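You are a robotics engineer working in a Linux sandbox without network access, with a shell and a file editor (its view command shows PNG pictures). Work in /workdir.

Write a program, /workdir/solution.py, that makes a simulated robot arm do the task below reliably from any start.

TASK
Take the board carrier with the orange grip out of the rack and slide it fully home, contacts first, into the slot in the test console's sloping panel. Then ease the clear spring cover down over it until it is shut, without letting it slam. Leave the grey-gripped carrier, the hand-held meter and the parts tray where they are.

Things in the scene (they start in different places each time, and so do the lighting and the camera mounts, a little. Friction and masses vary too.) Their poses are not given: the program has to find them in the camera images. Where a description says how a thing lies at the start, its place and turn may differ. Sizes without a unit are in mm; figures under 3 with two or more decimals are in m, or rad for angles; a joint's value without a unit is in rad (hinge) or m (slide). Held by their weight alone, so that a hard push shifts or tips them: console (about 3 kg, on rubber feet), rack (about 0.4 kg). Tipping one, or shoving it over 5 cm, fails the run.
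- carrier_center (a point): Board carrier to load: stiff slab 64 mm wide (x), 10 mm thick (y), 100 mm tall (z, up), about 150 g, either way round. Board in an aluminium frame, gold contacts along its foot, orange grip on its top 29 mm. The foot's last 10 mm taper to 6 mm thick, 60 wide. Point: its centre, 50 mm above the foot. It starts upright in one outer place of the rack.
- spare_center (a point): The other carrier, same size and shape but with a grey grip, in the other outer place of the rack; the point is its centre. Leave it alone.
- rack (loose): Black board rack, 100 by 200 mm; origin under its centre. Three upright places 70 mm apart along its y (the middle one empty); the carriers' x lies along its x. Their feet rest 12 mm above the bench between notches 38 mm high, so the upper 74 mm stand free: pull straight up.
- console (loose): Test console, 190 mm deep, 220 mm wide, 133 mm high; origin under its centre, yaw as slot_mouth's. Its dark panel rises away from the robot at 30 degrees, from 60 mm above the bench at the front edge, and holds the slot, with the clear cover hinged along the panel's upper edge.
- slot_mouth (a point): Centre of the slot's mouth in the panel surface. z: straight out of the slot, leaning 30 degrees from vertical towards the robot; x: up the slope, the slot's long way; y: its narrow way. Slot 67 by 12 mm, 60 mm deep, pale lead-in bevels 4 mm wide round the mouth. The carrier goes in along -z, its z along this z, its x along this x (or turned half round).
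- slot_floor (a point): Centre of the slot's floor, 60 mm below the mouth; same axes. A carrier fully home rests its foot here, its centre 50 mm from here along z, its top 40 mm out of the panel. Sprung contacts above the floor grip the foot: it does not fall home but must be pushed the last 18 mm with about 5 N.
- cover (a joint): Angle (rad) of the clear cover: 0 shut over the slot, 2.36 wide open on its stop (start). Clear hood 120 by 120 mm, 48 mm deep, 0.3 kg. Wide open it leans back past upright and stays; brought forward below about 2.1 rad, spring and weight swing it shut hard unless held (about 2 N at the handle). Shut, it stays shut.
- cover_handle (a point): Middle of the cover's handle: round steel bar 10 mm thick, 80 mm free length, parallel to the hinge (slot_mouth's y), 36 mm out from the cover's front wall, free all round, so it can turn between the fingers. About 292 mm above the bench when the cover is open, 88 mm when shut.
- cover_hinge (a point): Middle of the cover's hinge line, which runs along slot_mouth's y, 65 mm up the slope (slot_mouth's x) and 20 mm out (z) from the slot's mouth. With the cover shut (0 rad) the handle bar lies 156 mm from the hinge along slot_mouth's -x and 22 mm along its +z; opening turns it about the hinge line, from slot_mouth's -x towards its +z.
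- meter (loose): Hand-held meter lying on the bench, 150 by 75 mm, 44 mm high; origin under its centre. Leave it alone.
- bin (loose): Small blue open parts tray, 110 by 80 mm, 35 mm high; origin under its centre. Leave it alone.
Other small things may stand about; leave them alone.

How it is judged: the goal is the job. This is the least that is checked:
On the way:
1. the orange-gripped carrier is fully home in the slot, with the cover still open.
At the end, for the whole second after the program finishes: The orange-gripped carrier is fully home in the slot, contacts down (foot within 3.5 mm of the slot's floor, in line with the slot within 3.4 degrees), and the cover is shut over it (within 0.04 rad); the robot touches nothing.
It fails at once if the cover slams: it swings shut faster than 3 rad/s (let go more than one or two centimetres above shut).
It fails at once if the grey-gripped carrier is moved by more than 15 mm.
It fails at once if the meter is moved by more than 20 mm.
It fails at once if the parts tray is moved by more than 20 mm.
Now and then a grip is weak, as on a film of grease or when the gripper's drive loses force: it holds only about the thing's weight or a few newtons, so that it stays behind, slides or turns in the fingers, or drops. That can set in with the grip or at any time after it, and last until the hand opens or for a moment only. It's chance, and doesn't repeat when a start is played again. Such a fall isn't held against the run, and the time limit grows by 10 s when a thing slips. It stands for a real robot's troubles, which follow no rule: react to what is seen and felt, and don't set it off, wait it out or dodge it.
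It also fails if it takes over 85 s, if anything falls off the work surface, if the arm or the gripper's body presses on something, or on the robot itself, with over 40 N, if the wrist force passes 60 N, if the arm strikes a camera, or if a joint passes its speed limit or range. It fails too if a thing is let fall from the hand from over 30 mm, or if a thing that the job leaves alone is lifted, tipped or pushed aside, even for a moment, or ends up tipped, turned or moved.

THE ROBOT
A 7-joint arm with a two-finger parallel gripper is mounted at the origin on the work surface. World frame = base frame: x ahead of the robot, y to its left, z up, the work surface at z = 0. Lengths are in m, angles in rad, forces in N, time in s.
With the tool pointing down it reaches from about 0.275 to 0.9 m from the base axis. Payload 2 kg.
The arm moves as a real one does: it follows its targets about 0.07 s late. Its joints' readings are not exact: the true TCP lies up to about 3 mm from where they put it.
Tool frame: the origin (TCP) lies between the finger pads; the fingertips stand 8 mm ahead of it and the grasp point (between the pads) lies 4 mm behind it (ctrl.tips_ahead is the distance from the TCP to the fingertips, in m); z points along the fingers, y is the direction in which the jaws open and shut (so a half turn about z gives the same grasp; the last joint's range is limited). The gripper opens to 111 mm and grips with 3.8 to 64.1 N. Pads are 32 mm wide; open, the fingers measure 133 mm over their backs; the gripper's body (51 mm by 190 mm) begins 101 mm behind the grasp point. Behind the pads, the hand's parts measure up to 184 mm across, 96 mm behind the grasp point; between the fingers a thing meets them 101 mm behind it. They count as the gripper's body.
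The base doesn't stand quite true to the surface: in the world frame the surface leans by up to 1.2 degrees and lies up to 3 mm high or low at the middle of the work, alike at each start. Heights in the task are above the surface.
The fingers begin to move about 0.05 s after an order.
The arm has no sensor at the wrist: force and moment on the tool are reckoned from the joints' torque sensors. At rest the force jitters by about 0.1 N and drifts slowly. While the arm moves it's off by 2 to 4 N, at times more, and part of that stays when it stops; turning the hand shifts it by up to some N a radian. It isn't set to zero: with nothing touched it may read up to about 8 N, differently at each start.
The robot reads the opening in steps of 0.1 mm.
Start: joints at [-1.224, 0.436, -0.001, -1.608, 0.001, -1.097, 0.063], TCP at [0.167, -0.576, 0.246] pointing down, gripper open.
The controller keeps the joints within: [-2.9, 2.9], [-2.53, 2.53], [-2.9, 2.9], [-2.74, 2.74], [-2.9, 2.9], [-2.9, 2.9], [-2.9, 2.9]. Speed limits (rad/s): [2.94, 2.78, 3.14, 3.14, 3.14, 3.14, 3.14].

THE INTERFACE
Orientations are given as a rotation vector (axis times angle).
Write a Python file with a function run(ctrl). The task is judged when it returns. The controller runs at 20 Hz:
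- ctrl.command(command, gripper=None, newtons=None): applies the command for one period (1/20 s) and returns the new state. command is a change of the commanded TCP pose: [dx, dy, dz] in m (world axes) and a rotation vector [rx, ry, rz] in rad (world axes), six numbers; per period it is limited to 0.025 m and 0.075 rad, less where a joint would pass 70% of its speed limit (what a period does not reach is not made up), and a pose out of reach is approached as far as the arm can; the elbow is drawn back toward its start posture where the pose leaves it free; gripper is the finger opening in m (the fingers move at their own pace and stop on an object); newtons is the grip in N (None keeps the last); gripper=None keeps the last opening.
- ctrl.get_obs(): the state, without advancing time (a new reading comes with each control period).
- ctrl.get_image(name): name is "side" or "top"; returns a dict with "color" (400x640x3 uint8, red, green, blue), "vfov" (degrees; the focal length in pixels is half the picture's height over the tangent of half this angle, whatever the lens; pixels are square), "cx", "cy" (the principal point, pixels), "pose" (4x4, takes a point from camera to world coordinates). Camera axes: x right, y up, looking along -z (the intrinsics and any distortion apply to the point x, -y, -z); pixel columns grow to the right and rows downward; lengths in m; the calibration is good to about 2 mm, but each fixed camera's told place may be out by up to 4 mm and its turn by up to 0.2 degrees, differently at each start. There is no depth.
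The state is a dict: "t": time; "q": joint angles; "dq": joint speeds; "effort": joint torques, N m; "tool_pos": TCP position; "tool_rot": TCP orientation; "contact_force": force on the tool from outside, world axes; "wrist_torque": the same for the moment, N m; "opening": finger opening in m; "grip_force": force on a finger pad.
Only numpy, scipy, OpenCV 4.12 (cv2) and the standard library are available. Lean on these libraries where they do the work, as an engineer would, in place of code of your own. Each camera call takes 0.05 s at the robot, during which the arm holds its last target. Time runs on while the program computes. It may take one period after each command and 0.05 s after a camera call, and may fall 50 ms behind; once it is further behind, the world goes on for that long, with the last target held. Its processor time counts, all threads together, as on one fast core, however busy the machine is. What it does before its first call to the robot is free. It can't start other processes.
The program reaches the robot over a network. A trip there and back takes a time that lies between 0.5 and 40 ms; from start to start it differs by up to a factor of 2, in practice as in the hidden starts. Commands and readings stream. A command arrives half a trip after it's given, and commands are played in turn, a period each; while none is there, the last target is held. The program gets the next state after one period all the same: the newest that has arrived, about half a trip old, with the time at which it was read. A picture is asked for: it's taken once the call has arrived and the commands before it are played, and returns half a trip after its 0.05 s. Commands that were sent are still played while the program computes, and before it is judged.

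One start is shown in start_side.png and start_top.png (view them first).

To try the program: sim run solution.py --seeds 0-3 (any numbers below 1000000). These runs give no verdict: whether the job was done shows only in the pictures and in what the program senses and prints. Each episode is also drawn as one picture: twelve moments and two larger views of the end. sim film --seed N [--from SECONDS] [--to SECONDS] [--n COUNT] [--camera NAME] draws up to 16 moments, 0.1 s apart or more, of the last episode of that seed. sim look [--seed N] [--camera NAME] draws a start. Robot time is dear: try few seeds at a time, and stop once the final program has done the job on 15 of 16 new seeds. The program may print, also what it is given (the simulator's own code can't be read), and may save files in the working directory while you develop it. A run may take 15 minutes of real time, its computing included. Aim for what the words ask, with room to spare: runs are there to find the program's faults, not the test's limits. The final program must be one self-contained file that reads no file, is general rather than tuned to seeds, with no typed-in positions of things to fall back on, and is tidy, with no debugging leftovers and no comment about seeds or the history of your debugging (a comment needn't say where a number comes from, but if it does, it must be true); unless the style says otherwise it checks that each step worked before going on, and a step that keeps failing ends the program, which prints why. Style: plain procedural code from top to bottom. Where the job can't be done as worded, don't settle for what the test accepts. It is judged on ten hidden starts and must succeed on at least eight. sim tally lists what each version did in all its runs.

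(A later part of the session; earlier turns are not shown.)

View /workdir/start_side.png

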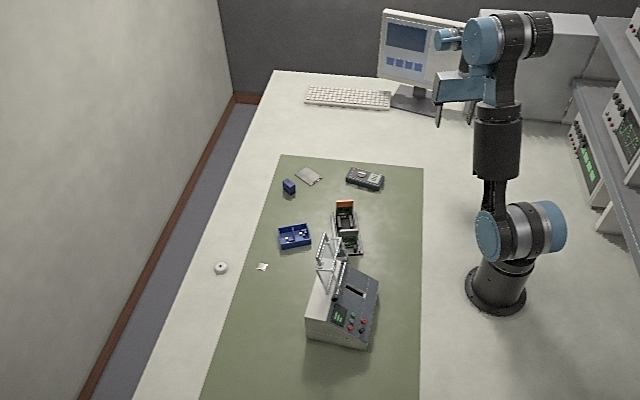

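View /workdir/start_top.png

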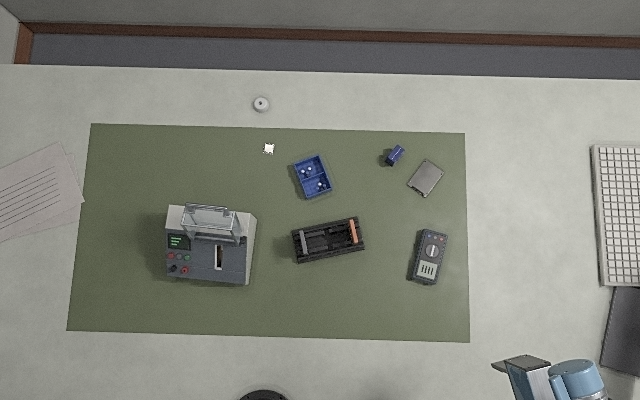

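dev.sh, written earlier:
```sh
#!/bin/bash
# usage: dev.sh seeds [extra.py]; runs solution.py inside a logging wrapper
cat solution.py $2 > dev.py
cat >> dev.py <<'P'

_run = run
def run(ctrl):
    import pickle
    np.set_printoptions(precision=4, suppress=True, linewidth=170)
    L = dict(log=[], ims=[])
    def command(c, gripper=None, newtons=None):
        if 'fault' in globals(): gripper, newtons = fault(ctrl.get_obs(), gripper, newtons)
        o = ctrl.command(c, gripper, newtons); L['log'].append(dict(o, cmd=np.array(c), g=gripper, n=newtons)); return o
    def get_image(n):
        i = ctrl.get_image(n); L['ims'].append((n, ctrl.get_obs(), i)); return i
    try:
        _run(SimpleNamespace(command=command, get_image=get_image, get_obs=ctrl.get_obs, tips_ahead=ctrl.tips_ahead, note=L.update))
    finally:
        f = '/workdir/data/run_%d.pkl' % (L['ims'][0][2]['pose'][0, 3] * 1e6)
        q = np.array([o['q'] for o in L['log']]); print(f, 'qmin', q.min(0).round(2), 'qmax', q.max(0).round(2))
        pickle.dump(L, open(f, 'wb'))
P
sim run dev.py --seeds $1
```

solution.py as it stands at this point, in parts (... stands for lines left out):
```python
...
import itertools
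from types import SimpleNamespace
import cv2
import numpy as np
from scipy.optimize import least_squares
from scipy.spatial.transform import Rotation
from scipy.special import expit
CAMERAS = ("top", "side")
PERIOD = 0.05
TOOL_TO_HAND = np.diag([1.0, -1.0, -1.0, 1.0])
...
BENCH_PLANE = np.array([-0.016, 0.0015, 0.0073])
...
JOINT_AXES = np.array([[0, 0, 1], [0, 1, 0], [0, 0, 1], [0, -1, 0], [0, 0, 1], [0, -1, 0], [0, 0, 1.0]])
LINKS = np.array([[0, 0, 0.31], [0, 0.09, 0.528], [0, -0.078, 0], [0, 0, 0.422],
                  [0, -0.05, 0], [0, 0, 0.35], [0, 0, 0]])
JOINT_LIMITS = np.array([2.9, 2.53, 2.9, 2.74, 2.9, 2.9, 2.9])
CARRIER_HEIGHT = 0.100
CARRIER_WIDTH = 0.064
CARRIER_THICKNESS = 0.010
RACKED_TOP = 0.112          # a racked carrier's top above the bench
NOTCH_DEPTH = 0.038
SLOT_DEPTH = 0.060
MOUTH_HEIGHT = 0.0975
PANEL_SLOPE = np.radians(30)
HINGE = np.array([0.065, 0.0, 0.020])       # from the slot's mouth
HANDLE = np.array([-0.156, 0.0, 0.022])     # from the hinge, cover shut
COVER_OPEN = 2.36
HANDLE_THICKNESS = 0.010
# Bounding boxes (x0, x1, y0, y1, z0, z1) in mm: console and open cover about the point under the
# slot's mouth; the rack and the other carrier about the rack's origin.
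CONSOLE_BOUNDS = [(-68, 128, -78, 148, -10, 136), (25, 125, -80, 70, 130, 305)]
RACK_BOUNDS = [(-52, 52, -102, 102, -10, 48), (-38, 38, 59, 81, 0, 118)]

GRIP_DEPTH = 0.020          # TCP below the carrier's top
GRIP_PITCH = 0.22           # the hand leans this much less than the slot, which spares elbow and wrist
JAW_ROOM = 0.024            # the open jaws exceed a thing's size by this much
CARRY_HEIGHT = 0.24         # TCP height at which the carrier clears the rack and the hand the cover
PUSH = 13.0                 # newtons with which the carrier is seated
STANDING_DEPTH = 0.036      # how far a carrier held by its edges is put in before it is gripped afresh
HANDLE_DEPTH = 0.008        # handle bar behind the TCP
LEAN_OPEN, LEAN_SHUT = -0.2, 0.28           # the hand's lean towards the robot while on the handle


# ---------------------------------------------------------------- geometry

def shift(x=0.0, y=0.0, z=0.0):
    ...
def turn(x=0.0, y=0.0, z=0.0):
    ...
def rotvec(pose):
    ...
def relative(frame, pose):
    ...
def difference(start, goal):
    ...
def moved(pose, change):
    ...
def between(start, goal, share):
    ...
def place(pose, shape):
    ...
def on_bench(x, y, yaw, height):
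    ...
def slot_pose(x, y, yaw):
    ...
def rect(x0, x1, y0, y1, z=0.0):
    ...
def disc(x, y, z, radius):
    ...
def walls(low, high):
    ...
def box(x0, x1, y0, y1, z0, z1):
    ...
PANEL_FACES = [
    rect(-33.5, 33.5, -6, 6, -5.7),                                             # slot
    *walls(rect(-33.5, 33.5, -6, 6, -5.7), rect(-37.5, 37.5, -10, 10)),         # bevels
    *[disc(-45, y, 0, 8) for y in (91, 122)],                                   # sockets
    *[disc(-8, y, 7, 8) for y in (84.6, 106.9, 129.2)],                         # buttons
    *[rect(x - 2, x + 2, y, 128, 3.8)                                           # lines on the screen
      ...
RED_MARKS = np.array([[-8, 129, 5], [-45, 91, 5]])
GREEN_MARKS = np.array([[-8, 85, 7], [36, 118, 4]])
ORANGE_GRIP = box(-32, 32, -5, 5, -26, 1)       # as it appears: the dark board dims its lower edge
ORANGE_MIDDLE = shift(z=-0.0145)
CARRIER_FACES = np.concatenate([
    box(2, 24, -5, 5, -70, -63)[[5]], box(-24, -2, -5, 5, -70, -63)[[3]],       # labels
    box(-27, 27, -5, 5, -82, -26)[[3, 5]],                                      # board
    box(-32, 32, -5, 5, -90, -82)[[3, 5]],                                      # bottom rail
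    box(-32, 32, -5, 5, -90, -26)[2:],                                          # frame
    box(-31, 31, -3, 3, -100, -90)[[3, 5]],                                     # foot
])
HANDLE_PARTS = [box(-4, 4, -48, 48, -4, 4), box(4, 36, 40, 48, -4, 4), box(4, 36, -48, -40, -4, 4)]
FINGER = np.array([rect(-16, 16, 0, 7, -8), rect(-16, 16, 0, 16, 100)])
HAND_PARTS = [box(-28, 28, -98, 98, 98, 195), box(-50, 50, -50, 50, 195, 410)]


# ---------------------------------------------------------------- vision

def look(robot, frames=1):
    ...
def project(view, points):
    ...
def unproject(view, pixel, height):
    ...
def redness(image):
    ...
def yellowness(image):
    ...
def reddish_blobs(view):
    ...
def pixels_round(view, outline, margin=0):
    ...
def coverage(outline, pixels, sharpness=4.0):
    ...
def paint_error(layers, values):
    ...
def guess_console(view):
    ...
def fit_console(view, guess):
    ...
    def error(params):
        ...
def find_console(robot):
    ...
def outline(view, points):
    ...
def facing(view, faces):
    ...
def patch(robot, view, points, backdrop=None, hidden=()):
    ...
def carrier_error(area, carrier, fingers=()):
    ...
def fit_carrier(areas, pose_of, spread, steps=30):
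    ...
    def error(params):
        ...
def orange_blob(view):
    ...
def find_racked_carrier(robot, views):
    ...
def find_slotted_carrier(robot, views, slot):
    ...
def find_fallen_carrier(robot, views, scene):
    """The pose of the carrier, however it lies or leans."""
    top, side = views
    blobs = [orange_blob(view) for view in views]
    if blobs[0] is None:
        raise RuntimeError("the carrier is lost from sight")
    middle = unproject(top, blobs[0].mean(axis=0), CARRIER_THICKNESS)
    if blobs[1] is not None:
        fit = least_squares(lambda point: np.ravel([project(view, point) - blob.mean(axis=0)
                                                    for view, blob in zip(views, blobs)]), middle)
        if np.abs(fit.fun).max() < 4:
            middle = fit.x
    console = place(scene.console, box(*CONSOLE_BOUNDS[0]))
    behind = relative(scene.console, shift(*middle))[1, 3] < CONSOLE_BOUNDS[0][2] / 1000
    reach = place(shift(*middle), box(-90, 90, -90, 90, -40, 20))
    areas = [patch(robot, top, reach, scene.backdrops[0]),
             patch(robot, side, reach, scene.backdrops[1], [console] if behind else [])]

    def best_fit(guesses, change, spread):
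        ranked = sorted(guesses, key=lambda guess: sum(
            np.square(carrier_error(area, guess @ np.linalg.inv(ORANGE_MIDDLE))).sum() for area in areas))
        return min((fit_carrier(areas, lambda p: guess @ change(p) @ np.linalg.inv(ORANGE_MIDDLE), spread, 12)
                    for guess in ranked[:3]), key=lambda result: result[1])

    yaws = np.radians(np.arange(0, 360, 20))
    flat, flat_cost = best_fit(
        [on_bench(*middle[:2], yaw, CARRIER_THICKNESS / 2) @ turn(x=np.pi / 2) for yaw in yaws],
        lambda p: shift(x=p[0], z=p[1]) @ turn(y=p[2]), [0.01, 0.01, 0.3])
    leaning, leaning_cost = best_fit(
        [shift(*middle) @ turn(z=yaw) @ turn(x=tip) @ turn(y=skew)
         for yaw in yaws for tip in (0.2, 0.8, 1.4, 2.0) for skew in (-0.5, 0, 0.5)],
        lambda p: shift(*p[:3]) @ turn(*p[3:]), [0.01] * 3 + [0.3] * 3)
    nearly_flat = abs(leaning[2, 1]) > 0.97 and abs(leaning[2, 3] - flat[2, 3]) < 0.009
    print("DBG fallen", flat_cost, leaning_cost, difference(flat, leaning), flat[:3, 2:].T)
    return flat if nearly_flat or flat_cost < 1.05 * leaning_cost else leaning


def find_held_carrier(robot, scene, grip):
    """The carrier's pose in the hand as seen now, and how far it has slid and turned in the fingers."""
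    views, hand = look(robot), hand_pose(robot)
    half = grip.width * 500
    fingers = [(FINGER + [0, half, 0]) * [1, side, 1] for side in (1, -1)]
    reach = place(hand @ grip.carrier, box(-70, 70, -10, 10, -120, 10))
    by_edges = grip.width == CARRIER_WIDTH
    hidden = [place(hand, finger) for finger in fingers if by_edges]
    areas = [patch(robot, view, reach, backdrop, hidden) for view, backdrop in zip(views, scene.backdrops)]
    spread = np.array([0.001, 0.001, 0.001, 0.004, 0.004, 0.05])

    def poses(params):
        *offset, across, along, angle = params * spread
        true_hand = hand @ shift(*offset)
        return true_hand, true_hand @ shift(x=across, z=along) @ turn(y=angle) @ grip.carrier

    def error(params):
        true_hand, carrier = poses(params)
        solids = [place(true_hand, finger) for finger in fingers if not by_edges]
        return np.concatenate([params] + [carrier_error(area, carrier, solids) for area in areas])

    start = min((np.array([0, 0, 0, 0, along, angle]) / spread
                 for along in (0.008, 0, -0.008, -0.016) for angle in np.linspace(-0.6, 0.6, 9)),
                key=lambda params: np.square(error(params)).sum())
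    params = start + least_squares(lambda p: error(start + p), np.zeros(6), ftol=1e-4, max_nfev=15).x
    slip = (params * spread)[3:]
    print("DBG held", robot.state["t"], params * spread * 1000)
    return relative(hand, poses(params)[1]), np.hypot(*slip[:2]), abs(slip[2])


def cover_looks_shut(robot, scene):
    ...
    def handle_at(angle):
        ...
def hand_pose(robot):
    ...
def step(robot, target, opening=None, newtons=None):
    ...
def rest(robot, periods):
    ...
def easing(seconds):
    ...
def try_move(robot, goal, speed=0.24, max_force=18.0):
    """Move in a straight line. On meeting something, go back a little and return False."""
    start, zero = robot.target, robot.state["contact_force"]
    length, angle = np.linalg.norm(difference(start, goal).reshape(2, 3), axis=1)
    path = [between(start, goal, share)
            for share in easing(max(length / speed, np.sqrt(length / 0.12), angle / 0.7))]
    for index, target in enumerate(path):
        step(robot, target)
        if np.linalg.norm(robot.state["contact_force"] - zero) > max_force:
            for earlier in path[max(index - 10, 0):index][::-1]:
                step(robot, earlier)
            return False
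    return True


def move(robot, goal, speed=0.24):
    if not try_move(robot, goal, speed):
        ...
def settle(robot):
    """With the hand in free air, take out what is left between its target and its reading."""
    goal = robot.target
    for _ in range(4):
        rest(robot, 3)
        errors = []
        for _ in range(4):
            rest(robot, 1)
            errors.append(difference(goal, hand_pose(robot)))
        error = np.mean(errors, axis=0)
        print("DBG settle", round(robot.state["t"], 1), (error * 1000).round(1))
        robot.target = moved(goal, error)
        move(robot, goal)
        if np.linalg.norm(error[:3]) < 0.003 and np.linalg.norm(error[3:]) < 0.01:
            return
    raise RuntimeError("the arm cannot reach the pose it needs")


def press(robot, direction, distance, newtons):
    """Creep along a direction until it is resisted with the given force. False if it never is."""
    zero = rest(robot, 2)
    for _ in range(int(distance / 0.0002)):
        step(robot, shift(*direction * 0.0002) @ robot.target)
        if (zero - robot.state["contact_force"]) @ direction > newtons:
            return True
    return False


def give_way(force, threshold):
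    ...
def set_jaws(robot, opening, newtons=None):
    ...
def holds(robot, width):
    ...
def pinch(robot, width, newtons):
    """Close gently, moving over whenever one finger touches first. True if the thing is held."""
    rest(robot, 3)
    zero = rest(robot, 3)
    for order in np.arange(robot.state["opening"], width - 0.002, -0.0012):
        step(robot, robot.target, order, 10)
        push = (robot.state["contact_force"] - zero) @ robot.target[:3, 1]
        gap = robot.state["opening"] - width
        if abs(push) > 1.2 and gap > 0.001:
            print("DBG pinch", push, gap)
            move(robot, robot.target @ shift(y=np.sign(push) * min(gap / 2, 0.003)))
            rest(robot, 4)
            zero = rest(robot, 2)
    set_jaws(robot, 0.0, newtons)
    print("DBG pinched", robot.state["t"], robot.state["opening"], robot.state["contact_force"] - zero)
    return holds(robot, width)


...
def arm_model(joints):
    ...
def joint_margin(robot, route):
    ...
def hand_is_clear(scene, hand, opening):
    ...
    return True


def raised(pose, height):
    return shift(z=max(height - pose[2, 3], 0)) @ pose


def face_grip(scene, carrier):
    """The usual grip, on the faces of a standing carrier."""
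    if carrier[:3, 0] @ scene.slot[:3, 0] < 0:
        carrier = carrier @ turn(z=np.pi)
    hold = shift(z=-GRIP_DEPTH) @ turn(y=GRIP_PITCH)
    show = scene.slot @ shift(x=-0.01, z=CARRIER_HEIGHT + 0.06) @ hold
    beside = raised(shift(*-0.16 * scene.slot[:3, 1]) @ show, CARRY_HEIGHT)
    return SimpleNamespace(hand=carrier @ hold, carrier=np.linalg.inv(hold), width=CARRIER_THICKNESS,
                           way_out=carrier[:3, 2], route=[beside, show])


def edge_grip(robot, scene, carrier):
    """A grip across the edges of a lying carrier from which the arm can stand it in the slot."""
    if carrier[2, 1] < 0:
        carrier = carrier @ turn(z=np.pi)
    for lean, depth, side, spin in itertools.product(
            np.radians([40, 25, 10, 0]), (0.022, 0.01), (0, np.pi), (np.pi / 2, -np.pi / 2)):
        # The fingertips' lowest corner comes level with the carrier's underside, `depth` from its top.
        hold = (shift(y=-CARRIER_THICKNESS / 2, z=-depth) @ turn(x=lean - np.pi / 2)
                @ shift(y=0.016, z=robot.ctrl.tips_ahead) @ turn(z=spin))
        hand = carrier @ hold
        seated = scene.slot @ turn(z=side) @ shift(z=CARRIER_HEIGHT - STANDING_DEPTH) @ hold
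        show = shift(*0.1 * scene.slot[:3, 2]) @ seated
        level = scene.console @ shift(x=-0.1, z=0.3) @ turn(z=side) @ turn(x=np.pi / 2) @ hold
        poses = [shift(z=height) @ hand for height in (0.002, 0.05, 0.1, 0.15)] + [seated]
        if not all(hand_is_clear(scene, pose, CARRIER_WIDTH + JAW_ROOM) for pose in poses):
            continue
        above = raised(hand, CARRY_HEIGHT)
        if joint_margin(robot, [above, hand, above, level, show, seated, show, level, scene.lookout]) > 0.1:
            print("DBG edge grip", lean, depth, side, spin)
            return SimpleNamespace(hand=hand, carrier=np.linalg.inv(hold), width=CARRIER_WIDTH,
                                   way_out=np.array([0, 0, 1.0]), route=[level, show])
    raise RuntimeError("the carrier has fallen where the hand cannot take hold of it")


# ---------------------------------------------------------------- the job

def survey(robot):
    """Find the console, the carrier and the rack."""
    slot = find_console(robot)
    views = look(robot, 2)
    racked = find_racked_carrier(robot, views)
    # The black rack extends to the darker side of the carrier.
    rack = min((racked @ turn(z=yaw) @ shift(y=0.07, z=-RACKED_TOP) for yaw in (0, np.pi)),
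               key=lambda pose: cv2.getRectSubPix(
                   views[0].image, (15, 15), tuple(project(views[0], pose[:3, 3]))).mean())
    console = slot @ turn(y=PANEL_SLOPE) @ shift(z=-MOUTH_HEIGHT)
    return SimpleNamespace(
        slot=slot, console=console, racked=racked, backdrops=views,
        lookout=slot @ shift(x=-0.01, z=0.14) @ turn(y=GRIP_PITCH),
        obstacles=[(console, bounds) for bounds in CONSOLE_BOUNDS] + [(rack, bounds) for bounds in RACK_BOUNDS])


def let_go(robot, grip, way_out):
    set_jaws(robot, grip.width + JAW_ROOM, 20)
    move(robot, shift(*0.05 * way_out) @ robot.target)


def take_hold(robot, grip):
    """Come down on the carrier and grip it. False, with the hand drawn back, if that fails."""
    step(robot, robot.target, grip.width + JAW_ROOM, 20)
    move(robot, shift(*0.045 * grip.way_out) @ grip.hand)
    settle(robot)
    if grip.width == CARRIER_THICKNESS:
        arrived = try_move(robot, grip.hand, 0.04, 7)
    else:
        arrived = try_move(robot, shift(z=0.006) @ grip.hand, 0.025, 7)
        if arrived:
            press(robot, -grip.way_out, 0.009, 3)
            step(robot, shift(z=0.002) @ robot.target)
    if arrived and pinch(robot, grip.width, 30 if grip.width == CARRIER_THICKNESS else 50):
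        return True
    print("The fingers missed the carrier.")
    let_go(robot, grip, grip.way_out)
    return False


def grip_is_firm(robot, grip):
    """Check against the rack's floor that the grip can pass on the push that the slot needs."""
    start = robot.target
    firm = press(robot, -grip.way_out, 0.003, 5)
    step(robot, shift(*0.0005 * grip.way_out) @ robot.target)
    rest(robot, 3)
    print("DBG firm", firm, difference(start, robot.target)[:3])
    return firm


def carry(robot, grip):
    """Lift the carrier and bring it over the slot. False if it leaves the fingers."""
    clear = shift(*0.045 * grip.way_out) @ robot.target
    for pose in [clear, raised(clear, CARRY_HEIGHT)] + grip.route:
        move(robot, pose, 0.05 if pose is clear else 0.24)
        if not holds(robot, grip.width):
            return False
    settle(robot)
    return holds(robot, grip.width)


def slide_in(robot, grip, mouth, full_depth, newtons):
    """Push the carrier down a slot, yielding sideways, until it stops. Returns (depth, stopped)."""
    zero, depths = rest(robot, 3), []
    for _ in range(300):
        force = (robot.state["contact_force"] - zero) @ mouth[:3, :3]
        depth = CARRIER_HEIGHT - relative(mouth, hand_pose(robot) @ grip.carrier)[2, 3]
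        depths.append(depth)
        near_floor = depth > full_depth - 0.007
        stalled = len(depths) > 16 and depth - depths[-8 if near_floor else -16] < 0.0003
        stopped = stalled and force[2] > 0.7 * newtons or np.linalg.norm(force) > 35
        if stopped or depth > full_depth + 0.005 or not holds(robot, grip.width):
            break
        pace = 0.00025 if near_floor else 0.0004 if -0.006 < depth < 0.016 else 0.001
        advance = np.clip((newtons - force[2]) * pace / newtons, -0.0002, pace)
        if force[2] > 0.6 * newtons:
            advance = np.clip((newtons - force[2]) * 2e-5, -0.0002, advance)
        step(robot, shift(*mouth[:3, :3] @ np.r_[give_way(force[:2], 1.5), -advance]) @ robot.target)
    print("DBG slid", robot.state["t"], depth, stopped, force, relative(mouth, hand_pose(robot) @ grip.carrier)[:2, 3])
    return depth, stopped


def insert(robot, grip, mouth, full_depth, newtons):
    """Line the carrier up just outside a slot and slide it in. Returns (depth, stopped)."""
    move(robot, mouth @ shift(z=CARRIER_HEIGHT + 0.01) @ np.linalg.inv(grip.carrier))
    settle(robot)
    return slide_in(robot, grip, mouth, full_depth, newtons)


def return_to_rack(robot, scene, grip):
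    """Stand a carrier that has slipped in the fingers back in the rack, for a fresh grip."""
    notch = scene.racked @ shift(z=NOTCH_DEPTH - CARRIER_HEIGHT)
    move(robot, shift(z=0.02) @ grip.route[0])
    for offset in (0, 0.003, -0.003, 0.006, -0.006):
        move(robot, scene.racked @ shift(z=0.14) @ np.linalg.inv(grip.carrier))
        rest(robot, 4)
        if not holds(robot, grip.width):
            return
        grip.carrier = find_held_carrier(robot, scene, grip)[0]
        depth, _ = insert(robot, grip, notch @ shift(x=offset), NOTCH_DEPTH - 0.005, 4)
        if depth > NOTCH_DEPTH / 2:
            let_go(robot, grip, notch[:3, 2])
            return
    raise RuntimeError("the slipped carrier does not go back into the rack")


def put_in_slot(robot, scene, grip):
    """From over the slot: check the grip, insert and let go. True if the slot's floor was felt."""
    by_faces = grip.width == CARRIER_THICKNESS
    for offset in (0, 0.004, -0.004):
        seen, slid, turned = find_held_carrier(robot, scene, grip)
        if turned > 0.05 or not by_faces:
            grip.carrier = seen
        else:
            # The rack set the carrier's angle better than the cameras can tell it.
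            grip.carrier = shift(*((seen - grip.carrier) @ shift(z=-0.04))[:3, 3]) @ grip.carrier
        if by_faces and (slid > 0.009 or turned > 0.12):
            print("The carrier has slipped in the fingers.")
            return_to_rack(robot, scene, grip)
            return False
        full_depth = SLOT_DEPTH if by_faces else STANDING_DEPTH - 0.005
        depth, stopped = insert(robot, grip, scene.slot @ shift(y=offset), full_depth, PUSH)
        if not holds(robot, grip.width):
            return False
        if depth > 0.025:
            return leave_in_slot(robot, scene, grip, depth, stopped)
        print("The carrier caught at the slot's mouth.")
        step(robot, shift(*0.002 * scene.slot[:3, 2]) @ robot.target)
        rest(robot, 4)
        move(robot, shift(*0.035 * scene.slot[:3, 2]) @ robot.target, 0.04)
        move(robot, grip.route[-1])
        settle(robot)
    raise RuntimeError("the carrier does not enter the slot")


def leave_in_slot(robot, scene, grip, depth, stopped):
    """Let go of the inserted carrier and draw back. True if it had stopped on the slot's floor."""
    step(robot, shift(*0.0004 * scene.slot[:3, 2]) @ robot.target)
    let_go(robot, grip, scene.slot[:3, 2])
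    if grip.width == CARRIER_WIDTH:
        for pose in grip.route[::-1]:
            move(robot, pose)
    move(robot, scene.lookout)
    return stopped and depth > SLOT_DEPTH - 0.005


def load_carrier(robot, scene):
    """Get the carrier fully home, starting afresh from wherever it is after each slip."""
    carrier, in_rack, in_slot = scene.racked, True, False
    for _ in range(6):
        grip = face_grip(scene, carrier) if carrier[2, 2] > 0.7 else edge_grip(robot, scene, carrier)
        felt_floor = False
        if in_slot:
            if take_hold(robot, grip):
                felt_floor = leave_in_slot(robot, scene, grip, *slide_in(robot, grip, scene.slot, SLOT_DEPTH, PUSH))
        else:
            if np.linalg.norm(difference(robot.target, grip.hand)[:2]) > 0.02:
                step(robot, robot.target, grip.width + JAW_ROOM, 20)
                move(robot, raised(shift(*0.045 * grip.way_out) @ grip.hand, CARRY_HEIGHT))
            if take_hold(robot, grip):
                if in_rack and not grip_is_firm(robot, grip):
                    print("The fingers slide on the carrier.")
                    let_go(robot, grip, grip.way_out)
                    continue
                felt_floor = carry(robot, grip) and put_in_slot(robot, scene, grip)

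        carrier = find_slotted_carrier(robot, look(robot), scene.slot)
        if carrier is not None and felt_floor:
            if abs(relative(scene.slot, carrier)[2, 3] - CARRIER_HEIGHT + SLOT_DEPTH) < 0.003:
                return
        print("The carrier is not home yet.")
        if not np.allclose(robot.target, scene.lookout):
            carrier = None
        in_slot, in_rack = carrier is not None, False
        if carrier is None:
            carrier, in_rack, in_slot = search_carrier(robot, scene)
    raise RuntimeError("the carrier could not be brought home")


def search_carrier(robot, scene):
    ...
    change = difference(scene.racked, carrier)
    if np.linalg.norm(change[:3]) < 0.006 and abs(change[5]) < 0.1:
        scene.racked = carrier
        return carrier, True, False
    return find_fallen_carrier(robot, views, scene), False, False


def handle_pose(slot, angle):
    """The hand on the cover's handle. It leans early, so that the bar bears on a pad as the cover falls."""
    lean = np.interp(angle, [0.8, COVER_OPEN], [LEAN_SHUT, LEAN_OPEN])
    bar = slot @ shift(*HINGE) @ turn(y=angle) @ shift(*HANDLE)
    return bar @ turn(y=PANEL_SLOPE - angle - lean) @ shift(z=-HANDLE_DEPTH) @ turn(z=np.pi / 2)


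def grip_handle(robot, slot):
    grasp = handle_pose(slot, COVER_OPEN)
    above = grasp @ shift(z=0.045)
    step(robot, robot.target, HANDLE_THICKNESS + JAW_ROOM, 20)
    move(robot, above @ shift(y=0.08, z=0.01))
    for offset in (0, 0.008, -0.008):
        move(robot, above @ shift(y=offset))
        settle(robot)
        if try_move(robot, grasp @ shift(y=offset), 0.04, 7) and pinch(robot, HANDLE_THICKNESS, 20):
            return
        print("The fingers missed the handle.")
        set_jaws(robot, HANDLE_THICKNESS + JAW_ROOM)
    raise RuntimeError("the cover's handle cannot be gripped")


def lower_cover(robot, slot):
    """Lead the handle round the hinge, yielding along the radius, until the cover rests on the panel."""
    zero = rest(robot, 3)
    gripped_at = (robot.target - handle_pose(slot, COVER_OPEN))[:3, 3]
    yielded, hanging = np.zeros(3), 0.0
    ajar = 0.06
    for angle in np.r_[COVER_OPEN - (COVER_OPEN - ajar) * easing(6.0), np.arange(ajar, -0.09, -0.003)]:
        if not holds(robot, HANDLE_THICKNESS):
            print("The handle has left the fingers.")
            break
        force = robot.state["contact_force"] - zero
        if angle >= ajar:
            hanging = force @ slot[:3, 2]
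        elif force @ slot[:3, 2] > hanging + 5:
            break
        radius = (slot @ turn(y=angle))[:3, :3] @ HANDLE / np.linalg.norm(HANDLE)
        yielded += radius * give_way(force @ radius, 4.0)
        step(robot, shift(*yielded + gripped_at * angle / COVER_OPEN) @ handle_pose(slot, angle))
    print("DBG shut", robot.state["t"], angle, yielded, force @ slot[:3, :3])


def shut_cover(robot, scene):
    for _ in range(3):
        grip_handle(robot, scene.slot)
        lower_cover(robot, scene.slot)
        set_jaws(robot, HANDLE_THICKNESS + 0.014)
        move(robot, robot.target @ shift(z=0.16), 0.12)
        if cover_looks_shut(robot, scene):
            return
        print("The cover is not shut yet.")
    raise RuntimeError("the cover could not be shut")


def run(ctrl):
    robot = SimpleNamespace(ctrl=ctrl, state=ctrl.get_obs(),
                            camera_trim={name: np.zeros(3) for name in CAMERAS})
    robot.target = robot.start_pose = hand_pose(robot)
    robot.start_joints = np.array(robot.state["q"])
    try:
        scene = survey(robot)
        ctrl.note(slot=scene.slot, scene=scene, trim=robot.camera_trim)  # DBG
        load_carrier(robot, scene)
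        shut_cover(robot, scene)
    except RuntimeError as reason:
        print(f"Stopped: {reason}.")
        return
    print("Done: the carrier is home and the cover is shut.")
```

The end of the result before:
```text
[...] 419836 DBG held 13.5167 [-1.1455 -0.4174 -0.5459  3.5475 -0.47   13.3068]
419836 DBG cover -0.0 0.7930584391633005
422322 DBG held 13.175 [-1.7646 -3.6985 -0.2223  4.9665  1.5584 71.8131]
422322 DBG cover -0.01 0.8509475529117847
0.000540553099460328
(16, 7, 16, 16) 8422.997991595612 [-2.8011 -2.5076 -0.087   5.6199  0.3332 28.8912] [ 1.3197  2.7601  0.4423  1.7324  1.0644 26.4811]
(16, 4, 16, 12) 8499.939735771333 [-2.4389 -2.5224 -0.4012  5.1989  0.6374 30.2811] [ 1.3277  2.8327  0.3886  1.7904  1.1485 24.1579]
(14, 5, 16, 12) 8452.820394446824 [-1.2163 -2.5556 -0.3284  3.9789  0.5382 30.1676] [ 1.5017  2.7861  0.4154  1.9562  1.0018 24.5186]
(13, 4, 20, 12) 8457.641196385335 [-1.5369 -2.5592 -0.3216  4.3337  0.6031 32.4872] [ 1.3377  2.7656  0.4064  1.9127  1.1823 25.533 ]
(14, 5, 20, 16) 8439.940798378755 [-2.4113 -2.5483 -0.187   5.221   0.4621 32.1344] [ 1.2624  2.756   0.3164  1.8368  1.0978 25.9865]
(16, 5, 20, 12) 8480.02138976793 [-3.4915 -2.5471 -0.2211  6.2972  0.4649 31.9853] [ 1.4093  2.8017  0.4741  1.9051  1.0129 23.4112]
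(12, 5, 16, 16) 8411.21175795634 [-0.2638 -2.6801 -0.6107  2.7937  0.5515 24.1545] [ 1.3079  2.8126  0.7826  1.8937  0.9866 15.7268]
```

```bash
cd /workdir; cat > ed.py <<'E'
s=open('solution.py').read()
def rep(a,b):
    global s
    assert a in s,a
    s=s.replace(a,b)
def fn(name,nxt,new):
    global s
    a=s.index('def '+name+'(');b=s.index(nxt,a+5);s=s[:a]+new+'\n\n\n'+s[b:]
def done(): open('solution.py','w').write(s)
E
python3 - <<'E'
from ed import *
rep('rect(-16, 16, 0, 7, -8)','rect(-12, 12, 0, 5, -8)')
rep('HANDLE_DEPTH = 0.008','HANDLE_DEPTH = 0.010')
rep('''# Bounding boxes (x0, x1, y0, y1, z0, z1) in mm: console and open cover about the point under the
# slot's mouth; the rack and the other carrier about the rack's origin.
CONSOLE_BOUNDS = [(-68, 128, -78, 148, -10, 136), (25, 125, -80, 70, 130, 305)]
RACK_BOUNDS = [(-52, 52, -102, 102, -10, 48), (-38, 38, 59, 81, 0, 118)]
''','''
# Boxes (x0, x1, y0, y1, z0, z1), in millimetres, that the hand keeps out of.
CONSOLE_BOUNDS = (-68, 128, -78, 148, -10, 136)     # about the point on the bench under the slot's mouth
COVER_BOUNDS = (-165, 10, -69, 69, -30, 38)         # about the hinge, turning with the cover
RACK_BOUNDS = (-52, 52, -102, 102, -10, 48)         # about the rack's origin
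SPARE_BOUNDS = (-38, 38, 59, 81, 0, 118)            # likewise
''')
rep('CONSOLE_BOUNDS[0]))','CONSOLE_BOUNDS))');rep('CONSOLE_BOUNDS[0][2]','CONSOLE_BOUNDS[2]')
rep('''[(console, bounds) for bounds in CONSOLE_BOUNDS] + [(rack, bounds) for bounds in RACK_BOUNDS])''','''[(console, CONSOLE_BOUNDS), (slot @ shift(*HINGE) @ turn(y=COVER_OPEN), COVER_BOUNDS),
                   (rack, RACK_BOUNDS), (rack, SPARE_BOUNDS)])''')
rep('and how far it has slid and turned in the fingers','and the angle by which it has turned in the fingers')
rep('''    slip = (params * spread)[3:]
''','');rep('np.hypot(*slip[:2]), abs(slip[2])','abs(params[5] * spread[5])')
fn('face_grip','# -------','''def face_grip(scene, carrier):
    """The usual grip, on the faces of a standing carrier."""
    hold = shift(z=-GRIP_DEPTH) @ turn(y=GRIP_PITCH)
    show = scene.slot @ shift(x=-0.01, z=CARRIER_HEIGHT + 0.06) @ hold
    beside = raised(shift(*-0.16 * scene.slot[:3, 1]) @ show, CARRY_HEIGHT)
    return SimpleNamespace(hand=carrier @ hold, carrier=np.linalg.inv(hold), width=CARRIER_THICKNESS, newtons=30,
                           lying=False, way_out=carrier[:3, 2], above=raised(carrier @ hold, CARRY_HEIGHT),
                           route=[beside, show])


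def edge_grips(robot, scene, carrier):
    """The grips across the edges of a standing or lying carrier, the handiest first."""
    lying = carrier[2, 2] < 0.7
    if lying:
        if carrier[2, 1] < 0:
            carrier = carrier @ turn(z=np.pi)
        # The fingertips' lowest corner comes level with the carrier's underside.
        holds_ = [shift(y=-CARRIER_THICKNESS / 2, z=-depth) @ turn(x=lean - np.pi / 2)
                  @ shift(y=0.016, z=robot.ctrl.tips_ahead)
                  for lean in np.radians([35, 20, 0, 50]) for depth in (0.024, 0.008)]
    else:
        holds_ = [shift(z=-GRIP_DEPTH) @ turn(x=lean) for lean in (0.35, 0.6, 0.1, -0.35)]
    for hold, way_round, spin in itertools.product(holds_, (0, np.pi), (np.pi / 2, -np.pi / 2)):
        hold = hold @ turn(z=spin)
        beside = scene.console @ shift(-0.06, -0.16, 0.3) @ turn(z=way_round) @ turn(x=lying * np.pi / 2) @ hold
        show = scene.slot @ shift(z=CARRIER_HEIGHT + 0.06) @ turn(z=way_round) @ hold
        yield SimpleNamespace(hand=carrier @ hold, carrier=np.linalg.inv(hold), width=CARRIER_WIDTH, newtons=50,
                              lying=lying, way_out=np.array([0, 0, 1.0]), above=raised(carrier @ hold, 0.3),
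                              route=[beside, show])


def choose_grip(robot, scene, carrier):
    """By the faces if the carrier stands and there is room for that; otherwise by the edges."""
    def has_room(grip, *more):
        poses = [shift(z=0.002) @ grip.hand, grip.above, *more]
        return all(hand_is_clear(scene, between(start, goal, share), grip.width + JAW_ROOM)
                   for start, goal in zip(poses, poses[1:]) for share in np.linspace(0, 1, 8))

    if carrier[:3, 0] @ scene.slot[:3, 0] < 0:
        carrier = carrier @ turn(z=np.pi)
    grip = face_grip(scene, carrier)
    over_slot = np.linalg.norm(relative(scene.slot, carrier)[:2, 3]) < 0.06
    if carrier[2, 2] >= 0.7 and (over_slot or has_room(grip)):
        return grip
    for grip in edge_grips(robot, scene, carrier):
        stood = shift(*-(0.06 + STANDING_DEPTH) * scene.slot[:3, 2]) @ grip.route[-1]
        route = [grip.above, grip.hand, grip.above, *grip.route, stood, *grip.route[::-1], scene.lookout]
        if has_room(grip, grip.route[0]) and joint_margin(robot, route) > 0.1:
            print("DBG edge grip", robot.state["t"], rotvec(grip.carrier), rotvec(relative(scene.slot, grip.route[1])))
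            return grip
    raise RuntimeError("the carrier lies where the hand cannot take hold of it")''')
rep('holds_','options')
fn('let_go','def carry','''def let_go(robot, grip, way_out):
    """Open and draw back. Fingers on the edges open less, since in the slot one is near the hinge."""
    set_jaws(robot, grip.width + (JAW_ROOM if grip.width == CARRIER_THICKNESS else JAW_ROOM / 2), 20)
    move(robot, shift(*0.05 * way_out) @ robot.target, 0.06)


def take_hold(robot, grip):
    """Come down on the carrier and grip it. False, with the hand drawn back, if that fails."""
    step(robot, robot.target, grip.width + JAW_ROOM, 20)
    ready = shift(*0.045 * grip.way_out) @ grip.hand
    if np.linalg.norm(difference(robot.target, ready)[:3]) > 0.1:
        move(robot, grip.above)
    move(robot, ready)
    settle(robot)
    arrived = try_move(robot, shift(z=0.006 * grip.lying) @ grip.hand, 0.04, 7)
    if arrived and grip.lying:
        press(robot, -grip.way_out, 0.009, 3)
        step(robot, shift(z=0.002) @ robot.target)
    if arrived and pinch(robot, grip.width, grip.newtons):
        return True
    print("The fingers missed the carrier.")
    let_go(robot, grip, grip.way_out)
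    return False


def grip_is_firm(robot, direction):
    """Press the held thing against its support: a sound grip passes the force on without sliding."""
    firm = press(robot, direction, 0.003, 5)
    step(robot, shift(*-0.0005 * direction) @ robot.target)
    rest(robot, 3)
    if not firm:
        print("The fingers slide.")
    return firm''')
rep('[clear, raised(clear, CARRY_HEIGHT)] + grip.route','[clear, raised(clear, grip.above[2, 3])] + grip.route')
rep('''        step(robot, shift(*mouth[:3, :3] @ np.r_[give_way(force[:2], 1.5), -advance]) @ robot.target)
''','''        # Near the slot's floor a lighter grip lets the carrier square itself.
        step(robot, shift(*mouth[:3, :3] @ np.r_[give_way(force[:2], 1.5), -advance]) @ robot.target,
             newtons=20 if depth > SLOT_DEPTH - 0.015 else None)
''')
fn('return_to_rack','def leave_in_slot','''def back_out(robot, mouth):
    """Take the load off a carrier that has caught, and draw it clear."""
    step(robot, shift(*0.002 * mouth[:3, 2]) @ robot.target)
    rest(robot, 4)
    move(robot, shift(*0.03 * mouth[:3, 2]) @ robot.target, 0.04)


def return_to_rack(robot, scene, grip):
    """Stand a carrier that has turned in the fingers back in the rack, for a fresh grip."""
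    notch = scene.racked @ shift(z=NOTCH_DEPTH - CARRIER_HEIGHT)
    move(robot, shift(z=0.02) @ grip.route[0])
    move(robot, scene.racked @ shift(z=0.15) @ np.linalg.inv(grip.carrier))
    for offset in (0, 0.003, -0.003, 0.006, -0.006):
        if not holds(robot, grip.width):
            return
        depth, _ = insert(robot, grip, notch @ shift(x=offset), NOTCH_DEPTH - 0.008, 5)
        if depth > NOTCH_DEPTH / 2:
            let_go(robot, grip, notch[:3, 2])
            return
        back_out(robot, notch)
    raise RuntimeError("the slipped carrier does not go back into the rack")


def put_in_slot(robot, scene, grip):
    """From over the slot: check the grip, insert and let go. True if the slot's floor was felt."""
    by_faces = grip.width == CARRIER_THICKNESS
    for offset in (0, 0.004, -0.004):
        seen, turned = find_held_carrier(robot, scene, grip)
        if turned < 0.11:
            # What the carrier rested on set its angle better than the cameras can tell it.
            grip.carrier = shift(*((seen - grip.carrier) @ shift(z=-0.05))[:3, 3]) @ grip.carrier
        elif by_faces:
            print("The carrier has turned in the fingers.")
            grip.carrier = shift(y=-seen[1, 3]) @ seen
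            return_to_rack(robot, scene, grip)
            return False
        else:
            grip.carrier = seen
        full_depth = SLOT_DEPTH if by_faces else STANDING_DEPTH - 0.005
        depth, stopped = insert(robot, grip, scene.slot @ shift(y=offset), full_depth, PUSH)
        if not holds(robot, grip.width):
            return False
        if depth > 0.025:
            return leave_in_slot(robot, scene, grip, depth, stopped)
        print("The carrier caught at the slot's mouth.")
        back_out(robot, scene.slot)
        move(robot, grip.route[-1])
        settle(robot)
    raise RuntimeError("the carrier does not enter the slot")''')
fn('load_carrier','def handle_pose','''def fetch_and_insert(robot, scene, carrier):
    """One try at bringing the carrier from outside the slot. True if the slot's floor was felt."""
    grip = choose_grip(robot, scene, carrier)
    in_rack = carrier is scene.racked
    for _ in range(3):
        if not take_hold(robot, grip):
            return False
        if in_rack:
            scene.racked = robot.target @ grip.carrier
        if not in_rack or grip_is_firm(robot, -grip.way_out):
            return carry(robot, grip) and put_in_slot(robot, scene, grip)
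        let_go(robot, grip, grip.way_out)
    raise RuntimeError("the fingers get no firm hold on the carrier")


def push_home(robot, scene, carrier):
    """Grip a carrier that stands in the slot and push it on. True if the slot's floor was felt."""
    grip = face_grip(scene, carrier)
    move(robot, scene.lookout)
    if not take_hold(robot, grip):
        return False
    return leave_in_slot(robot, scene, grip, *slide_in(robot, grip, scene.slot, SLOT_DEPTH, PUSH))


def search_carrier(robot, scene):
    """Find the carrier again, clearing the view if need be. Returns its pose and whether it is in the slot."""
    if np.allclose(robot.target, scene.lookout):
        carrier = find_slotted_carrier(robot, look(robot, 2), scene.slot)
        if carrier is not None:
            return carrier, True
    set_jaws(robot, robot.state["opening"] + JAW_ROOM / 2, 20)
    move(robot, raised(robot.target, CARRY_HEIGHT))
    move(robot, robot.start_pose)
    views = look(robot, 2)
    carrier = find_slotted_carrier(robot, views, scene.slot)
    if carrier is not None:
        return carrier, True
    change = difference(scene.racked, find_racked_carrier(robot, views))
    if np.linalg.norm(change[:3]) < 0.009 and abs(change[5]) < 0.1:
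        return scene.racked, False
    print("The carrier has fallen.")
    return find_fallen_carrier(robot, views, scene), False


def load_carrier(robot, scene):
    """Get the carrier fully home, as felt and as seen, starting afresh from wherever it is after a slip."""
    carrier, in_slot = scene.racked, False
    for _ in range(5):
        felt_floor = push_home(robot, scene, carrier) if in_slot else fetch_and_insert(robot, scene, carrier)
        carrier, in_slot = search_carrier(robot, scene)
        depth = CARRIER_HEIGHT - relative(scene.slot, carrier)[2, 3]
        if felt_floor and in_slot and depth > SLOT_DEPTH - 0.003:
            return
        print("The carrier is not home yet.")
    raise RuntimeError("the carrier could not be brought home")''')
fn('grip_handle','def lower_cover','''def grip_handle(robot, slot):
    """Take a firm hold of the open cover's handle. Returns the force reading of the empty hand."""
    grasp = handle_pose(slot, COVER_OPEN)
    above = grasp @ shift(z=0.045)
    step(robot, robot.target, HANDLE_THICKNESS + JAW_ROOM, 20)
    move(robot, above @ shift(y=0.08, z=0.01))
    for offset in (0, 0, 0.008, -0.008):
        move(robot, above @ shift(y=offset))
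        settle(robot)
        if try_move(robot, grasp @ shift(y=offset), 0.04, 7):
            zero = rest(robot, 2)
            if pinch(robot, HANDLE_THICKNESS, 20) and grip_is_firm(robot, -grasp[:3, 2]):
                return zero
        print("The handle is not held.")
        set_jaws(robot, HANDLE_THICKNESS + JAW_ROOM)
    raise RuntimeError("the cover's handle cannot be gripped")''')
rep('def lower_cover(robot, slot):','def lower_cover(robot, slot, zero):')
rep('''    zero = rest(robot, 3)
    gripped_at''','''    gripped_at''')
rep('if not holds(robot, HANDLE_THICKNESS):','if robot.state["opening"] < HANDLE_THICKNESS / 2:')
rep('''        grip_handle(robot, scene.slot)
        lower_cover(robot, scene.slot)''','''        zero = grip_handle(robot, scene.slot)
        lower_cover(robot, scene.slot, zero)''')
rep('''        print("DBG settle", round(robot.state["t"], 1), (error * 1000).round(1))
''','''        if np.abs(error).max() > 0.006: print("DBG settle", round(robot.state["t"], 1), (error * 1000).round(1))
''')
rep('''            return True
    return False


def give_way''','''            print("DBG pressed", _)
            return True
    return False


def give_way''')
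done()
E
./dev.sh 79;  ./dev.sh 2-6
```

```text
seed 79: ran (53.86 s, 0.92 s of it while the program computed)
  peaks (forces smoothed over 0.04 s; joint_speed as a share of its limit): {'wrist_N': 19.29, 'joint_speed': 0.7}
  printed:
    DBG console [ 0.4499  0.1005 -0.2026] [ 0.0058 -0.0089  0.0017] 0.8398633146267724 0.7169366705425926
    DBG edge grip 0.0 [-0.2746 -0.2746  1.5533] [ 0.2746  0.2746 -1.5533]
    DBG pinched 8.0667 0.063562 [0.8493 0.0568 0.7235]
    DBG pressed 3
    DBG held 13.3667 [  0.037   -1.3359  -0.0501   0.5776  -0.7879 -12.5061]
    DBG settle 14.7 [-3.1  1.4  6.4 -1.1 -1.5  3.7]
    DBG slid 21.1333 0.03621604045717444 False [-0.363   0.769  -0.1696] [-0.0001  0.0001]
    DBG slotted [ 0.0003 -0.0001  0.0402] 0.9170334058745474
    The carrier is not home yet.
    DBG settle 28.1 [ 3.6 -0.8 -7.5 -1.4 -3.4  0.2]
    DBG pinch 2.7314645512096285 0.003176
    DBG pinched 32.1167 0.010003999999999999 [-0.4324  3.462  -1.6085]
    DBG slid 33.0667 0.06057498822517894 True [ 0.6071  0.8734 11.5168] [-0.0001  0.0021]
    DBG slotted [-0.      0.0003  0.0402] 0.9155003446907358
    DBG pinched 42.0083 0.009516 [-0.945  -0.2653 -0.2974]
    DBG pressed 5
    DBG shut 50.6583 -0.06000000000000011 [ 0.0002 -0.0001 -0.0024] [-4.6552  3.7654  3.7719]
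    DBG cover -0.0 0.7277737218428346
    Done: the carrier is home and the cover is shut.
    /workdir/data/run_421093.pkl qmin [-1.22 -0.15 -0.69 -2.52 -0.57 -1.51 -1.24] qmax [ 1.41  0.56  0.21 -1.37  1.85 -0.08  1.47]
seed 79 drawn, picture: /workdir/pics/film_21_79.png
1 run
seed 2: ran (50.25 s, 0.95 s of it while the program computed)
  peaks (forces smoothed over 0.04 s; joint_speed as a share of its limit): {'wrist_N': 11.27, 'joint_speed': 0.51}
  printed:
    DBG console [ 0.5484  0.1323 -0.177 ] [0.0028 0.0038 0.0046] 0.8028658291385775 0.8728724595851832
    DBG pinched 7.875 0.009882 [-0.3039 -0.2892 -0.8904]
    The fingers slide.
    DBG pinched 13.625 0.009882 [-0.3345 -0.2903  0.2205]
    DBG pressed 3
    DBG held 18.525 [ 2.9718  1.6108 -0.3734 -0.9103 -3.3377 49.7691]
    DBG slid 28.35 0.06316188436942588 True [ 1.8254 -1.0762 11.1215] [-0.0001  0.    ]
    DBG slotted [0.0006 0.0008 0.0403] 0.9266858146247205
    DBG pinch 1.841069018005281 0.010374
    DBG pinch 1.632429630570264 0.004395999999999999
    DBG pinched 38.175 0.009516 [-0.8803 -0.4399  0.6395]
    DBG pressed 6
    DBG shut 47.075 -0.07200000000000012 [-0.0046  0.0008  0.0005] [-4.0722  6.2801  5.6449]
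    DBG cover -0.0 0.6876441751710041
    Done: the carrier is home and the cover is shut.
    /workdir/data/run_414886.pkl qmin [-1.22  0.05 -0.44 -2.27 -0.3  -1.63 -1.15] qmax [ 0.99  0.64  0.34 -1.08  0.1  -0.21  0.9 ]
seed 3: ran (42.26 s, 1.02 s of it while the program computed)
  peaks (forces smoothed over 0.04 s; joint_speed as a share of its limit): {'wrist_N': 10.12, 'joint_speed': 0.45}
  printed:
    DBG console [0.5766 0.1996 0.0347] [-0.001  -0.0004 -0.0005] 0.7321539044165467 0.7983937001151911
    DBG pinched 7.5667 0.009882 [-0.0844  0.4863 -2.009 ]
    DBG pressed 4
    DBG held 13.1167 [-0.4563 -3.7107 -0.4799  1.5803  0.0103 48.7196]
    DBG slid 22.0333 0.06109774071922902 True [ 1.359   0.2816 12.2655] [0.0003 0.0002]
    DBG slotted [0.0006 0.0005 0.0407] 0.9256896187967587
    DBG pinched 30.9667 0.009516 [-0.8356 -0.2366  0.4074]
    DBG pressed 7
    DBG shut 39.0667 -0.021000000000000074 [0.0007 0.     0.0012] [ 1.8866 -4.873   4.0018]
    DBG cover -0.02 0.8125098903481878
    Done: the carrier is home and the cover is shut.
    /workdir/data/run_428167.pkl qmin [-1.22  0.13 -0.32 -2.18 -0.25 -1.73 -1.22] qmax [ 0.88  0.74  0.3  -0.89  0.08 -0.25  0.69]
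seed 4: ran (41.17 s, 0.81 s of it while the program computed)
  peaks (forces smoothed over 0.04 s; joint_speed as a share of its limit): {'wrist_N': 10.64, 'joint_speed': 0.48}
  printed:
    DBG console [ 0.564   0.0609 -0.1911] [0.0023 0.0041 0.0067] 0.7207126689415163 0.7498714420069195
    DBG pinched 7.1083 0.009882 [-0.0457 -0.2674 -0.2599]
    DBG pressed 3
    DBG held 12.5083 [-0.5352 -1.4466 -0.1147  3.4465  2.1719 52.9381]
    DBG slid 21.45 0.060111552079599624 True [-0.8592  0.3243 12.3379] [-0.0007  0.0009]
    DBG slotted [0.0003 0.0006 0.0412] 0.9091242175676086
    DBG pinched 30.3917 0.009516 [0.6102 0.1893 0.0314]
    DBG pressed 7
    DBG shut 37.9917 0.008999999999999952 [ 0.0021 -0.0004  0.0004] [ 4.9476 -1.9659  4.8607]
    DBG cover -0.0 0.8617172814358653
    Done: the carrier is home and the cover is shut.
    /workdir/data/run_405875.pkl qmin [-1.22  0.07 -0.37 -2.27 -0.27 -1.65 -1.24] qmax [ 0.75  0.66  0.26 -1.05  0.1  -0.21  0.72]
seed 5: ran (42.28 s, 0.95 s of it while the program computed)
  peaks (forces smoothed over 0.04 s; joint_speed as a share of its limit): {'wrist_N': 10.66, 'joint_speed': 0.53}
  printed:
    DBG console [ 0.5268  0.2316 -0.0976] [0.0009 0.     0.0091] 0.8346302875180148 0.8601159590776046
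    DBG pinched 7.45 0.009882 [-0.0878  0.4359 -0.5918]
    DBG pressed 3
    DBG held 13.0 [ 0.6736 -1.7139 -0.8834  2.716   0.5343 32.8779]
    DBG slid 21.9333 0.06114351924167331 True [ 1.4267  0.2793 12.0855] [-0.0006 -0.0001]
    DBG slotted [0.0001 0.0005 0.0401] 0.9253916912800921
    DBG pinched 30.8667 0.009516 [-1.3378 -0.1223 -0.1302]
    DBG pressed 7
    DBG shut 39.1167 -0.030000000000000082 [ 0.     -0.      0.0011] [0.0086 1.996  6.1317]
    DBG cover -0.01 0.7391519643213438
    Done: the carrier is home and the cover is shut.
    /workdir/data/run_413940.pkl qmin [-1.22  0.02 -0.38 -2.25 -0.38 -1.63 -1.08] qmax [ 1.13  0.65  0.28 -1.06  0.09 -0.27  1.08]
seed 6: ran (53.64 s, 0.88 s of it while the program computed)
  peaks (forces smoothed over 0.04 s; joint_speed as a share of its limit): {'wrist_N': 10.71, 'joint_speed': 0.51}
  printed:
    DBG console [ 0.5343  0.2017 -0.0527] [ 0.0035  0.0018 -0.0049] 0.7920514507144154 0.7448016862419161
    DBG pinched 7.7833 0.010003999999999999 [ 0.0594  0.807  -0.4488]
    The fingers slide.
    DBG pinched 13.5333 0.009882 [ 0.3567  0.4533 -0.3075]
    The fingers slide.
    DBG pinched 19.2333 0.009882 [0.0568 0.6399 0.0721]
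    DBG pressed 6
    DBG held 24.7333 [-1.0719 -2.0126 -0.1565  1.7585  0.0786 52.5732]
    DBG slid 33.725 0.06078925148018769 True [-1.0149  1.0037 12.3239] [-0.0007  0.0008]
    DBG slotted [0.0003 0.0003 0.04  ] 0.9144421199671583
    DBG pinched 42.6083 0.009516 [ 0.5461 -0.3086  0.3369]
    DBG pressed 7
    DBG shut 50.4583 -0.006000000000000061 [ 0.0021 -0.0001  0.0016] [4.5541 2.2166 2.1935]
    DBG cover -0.01 0.7418492769561076
    Done: the carrier is home and the cover is shut.
    /workdir/data/run_442002.pkl qmin [-1.22  0.05 -0.37 -2.24 -0.32 -1.64 -1.15] qmax [ 1.04  0.7   0.33 -1.05  0.1  -0.24  0.91]
seed 2 drawn, picture: /workdir/pics/film_26_2.png
seed 3 drawn, picture: /workdir/pics/film_26_3.png
seed 4 drawn, picture: /workdir/pics/film_26_4.png
seed 5 drawn, picture: /workdir/pics/film_26_5.png
seed 6 drawn, picture: /workdir/pics/film_26_6.png
5 run
```

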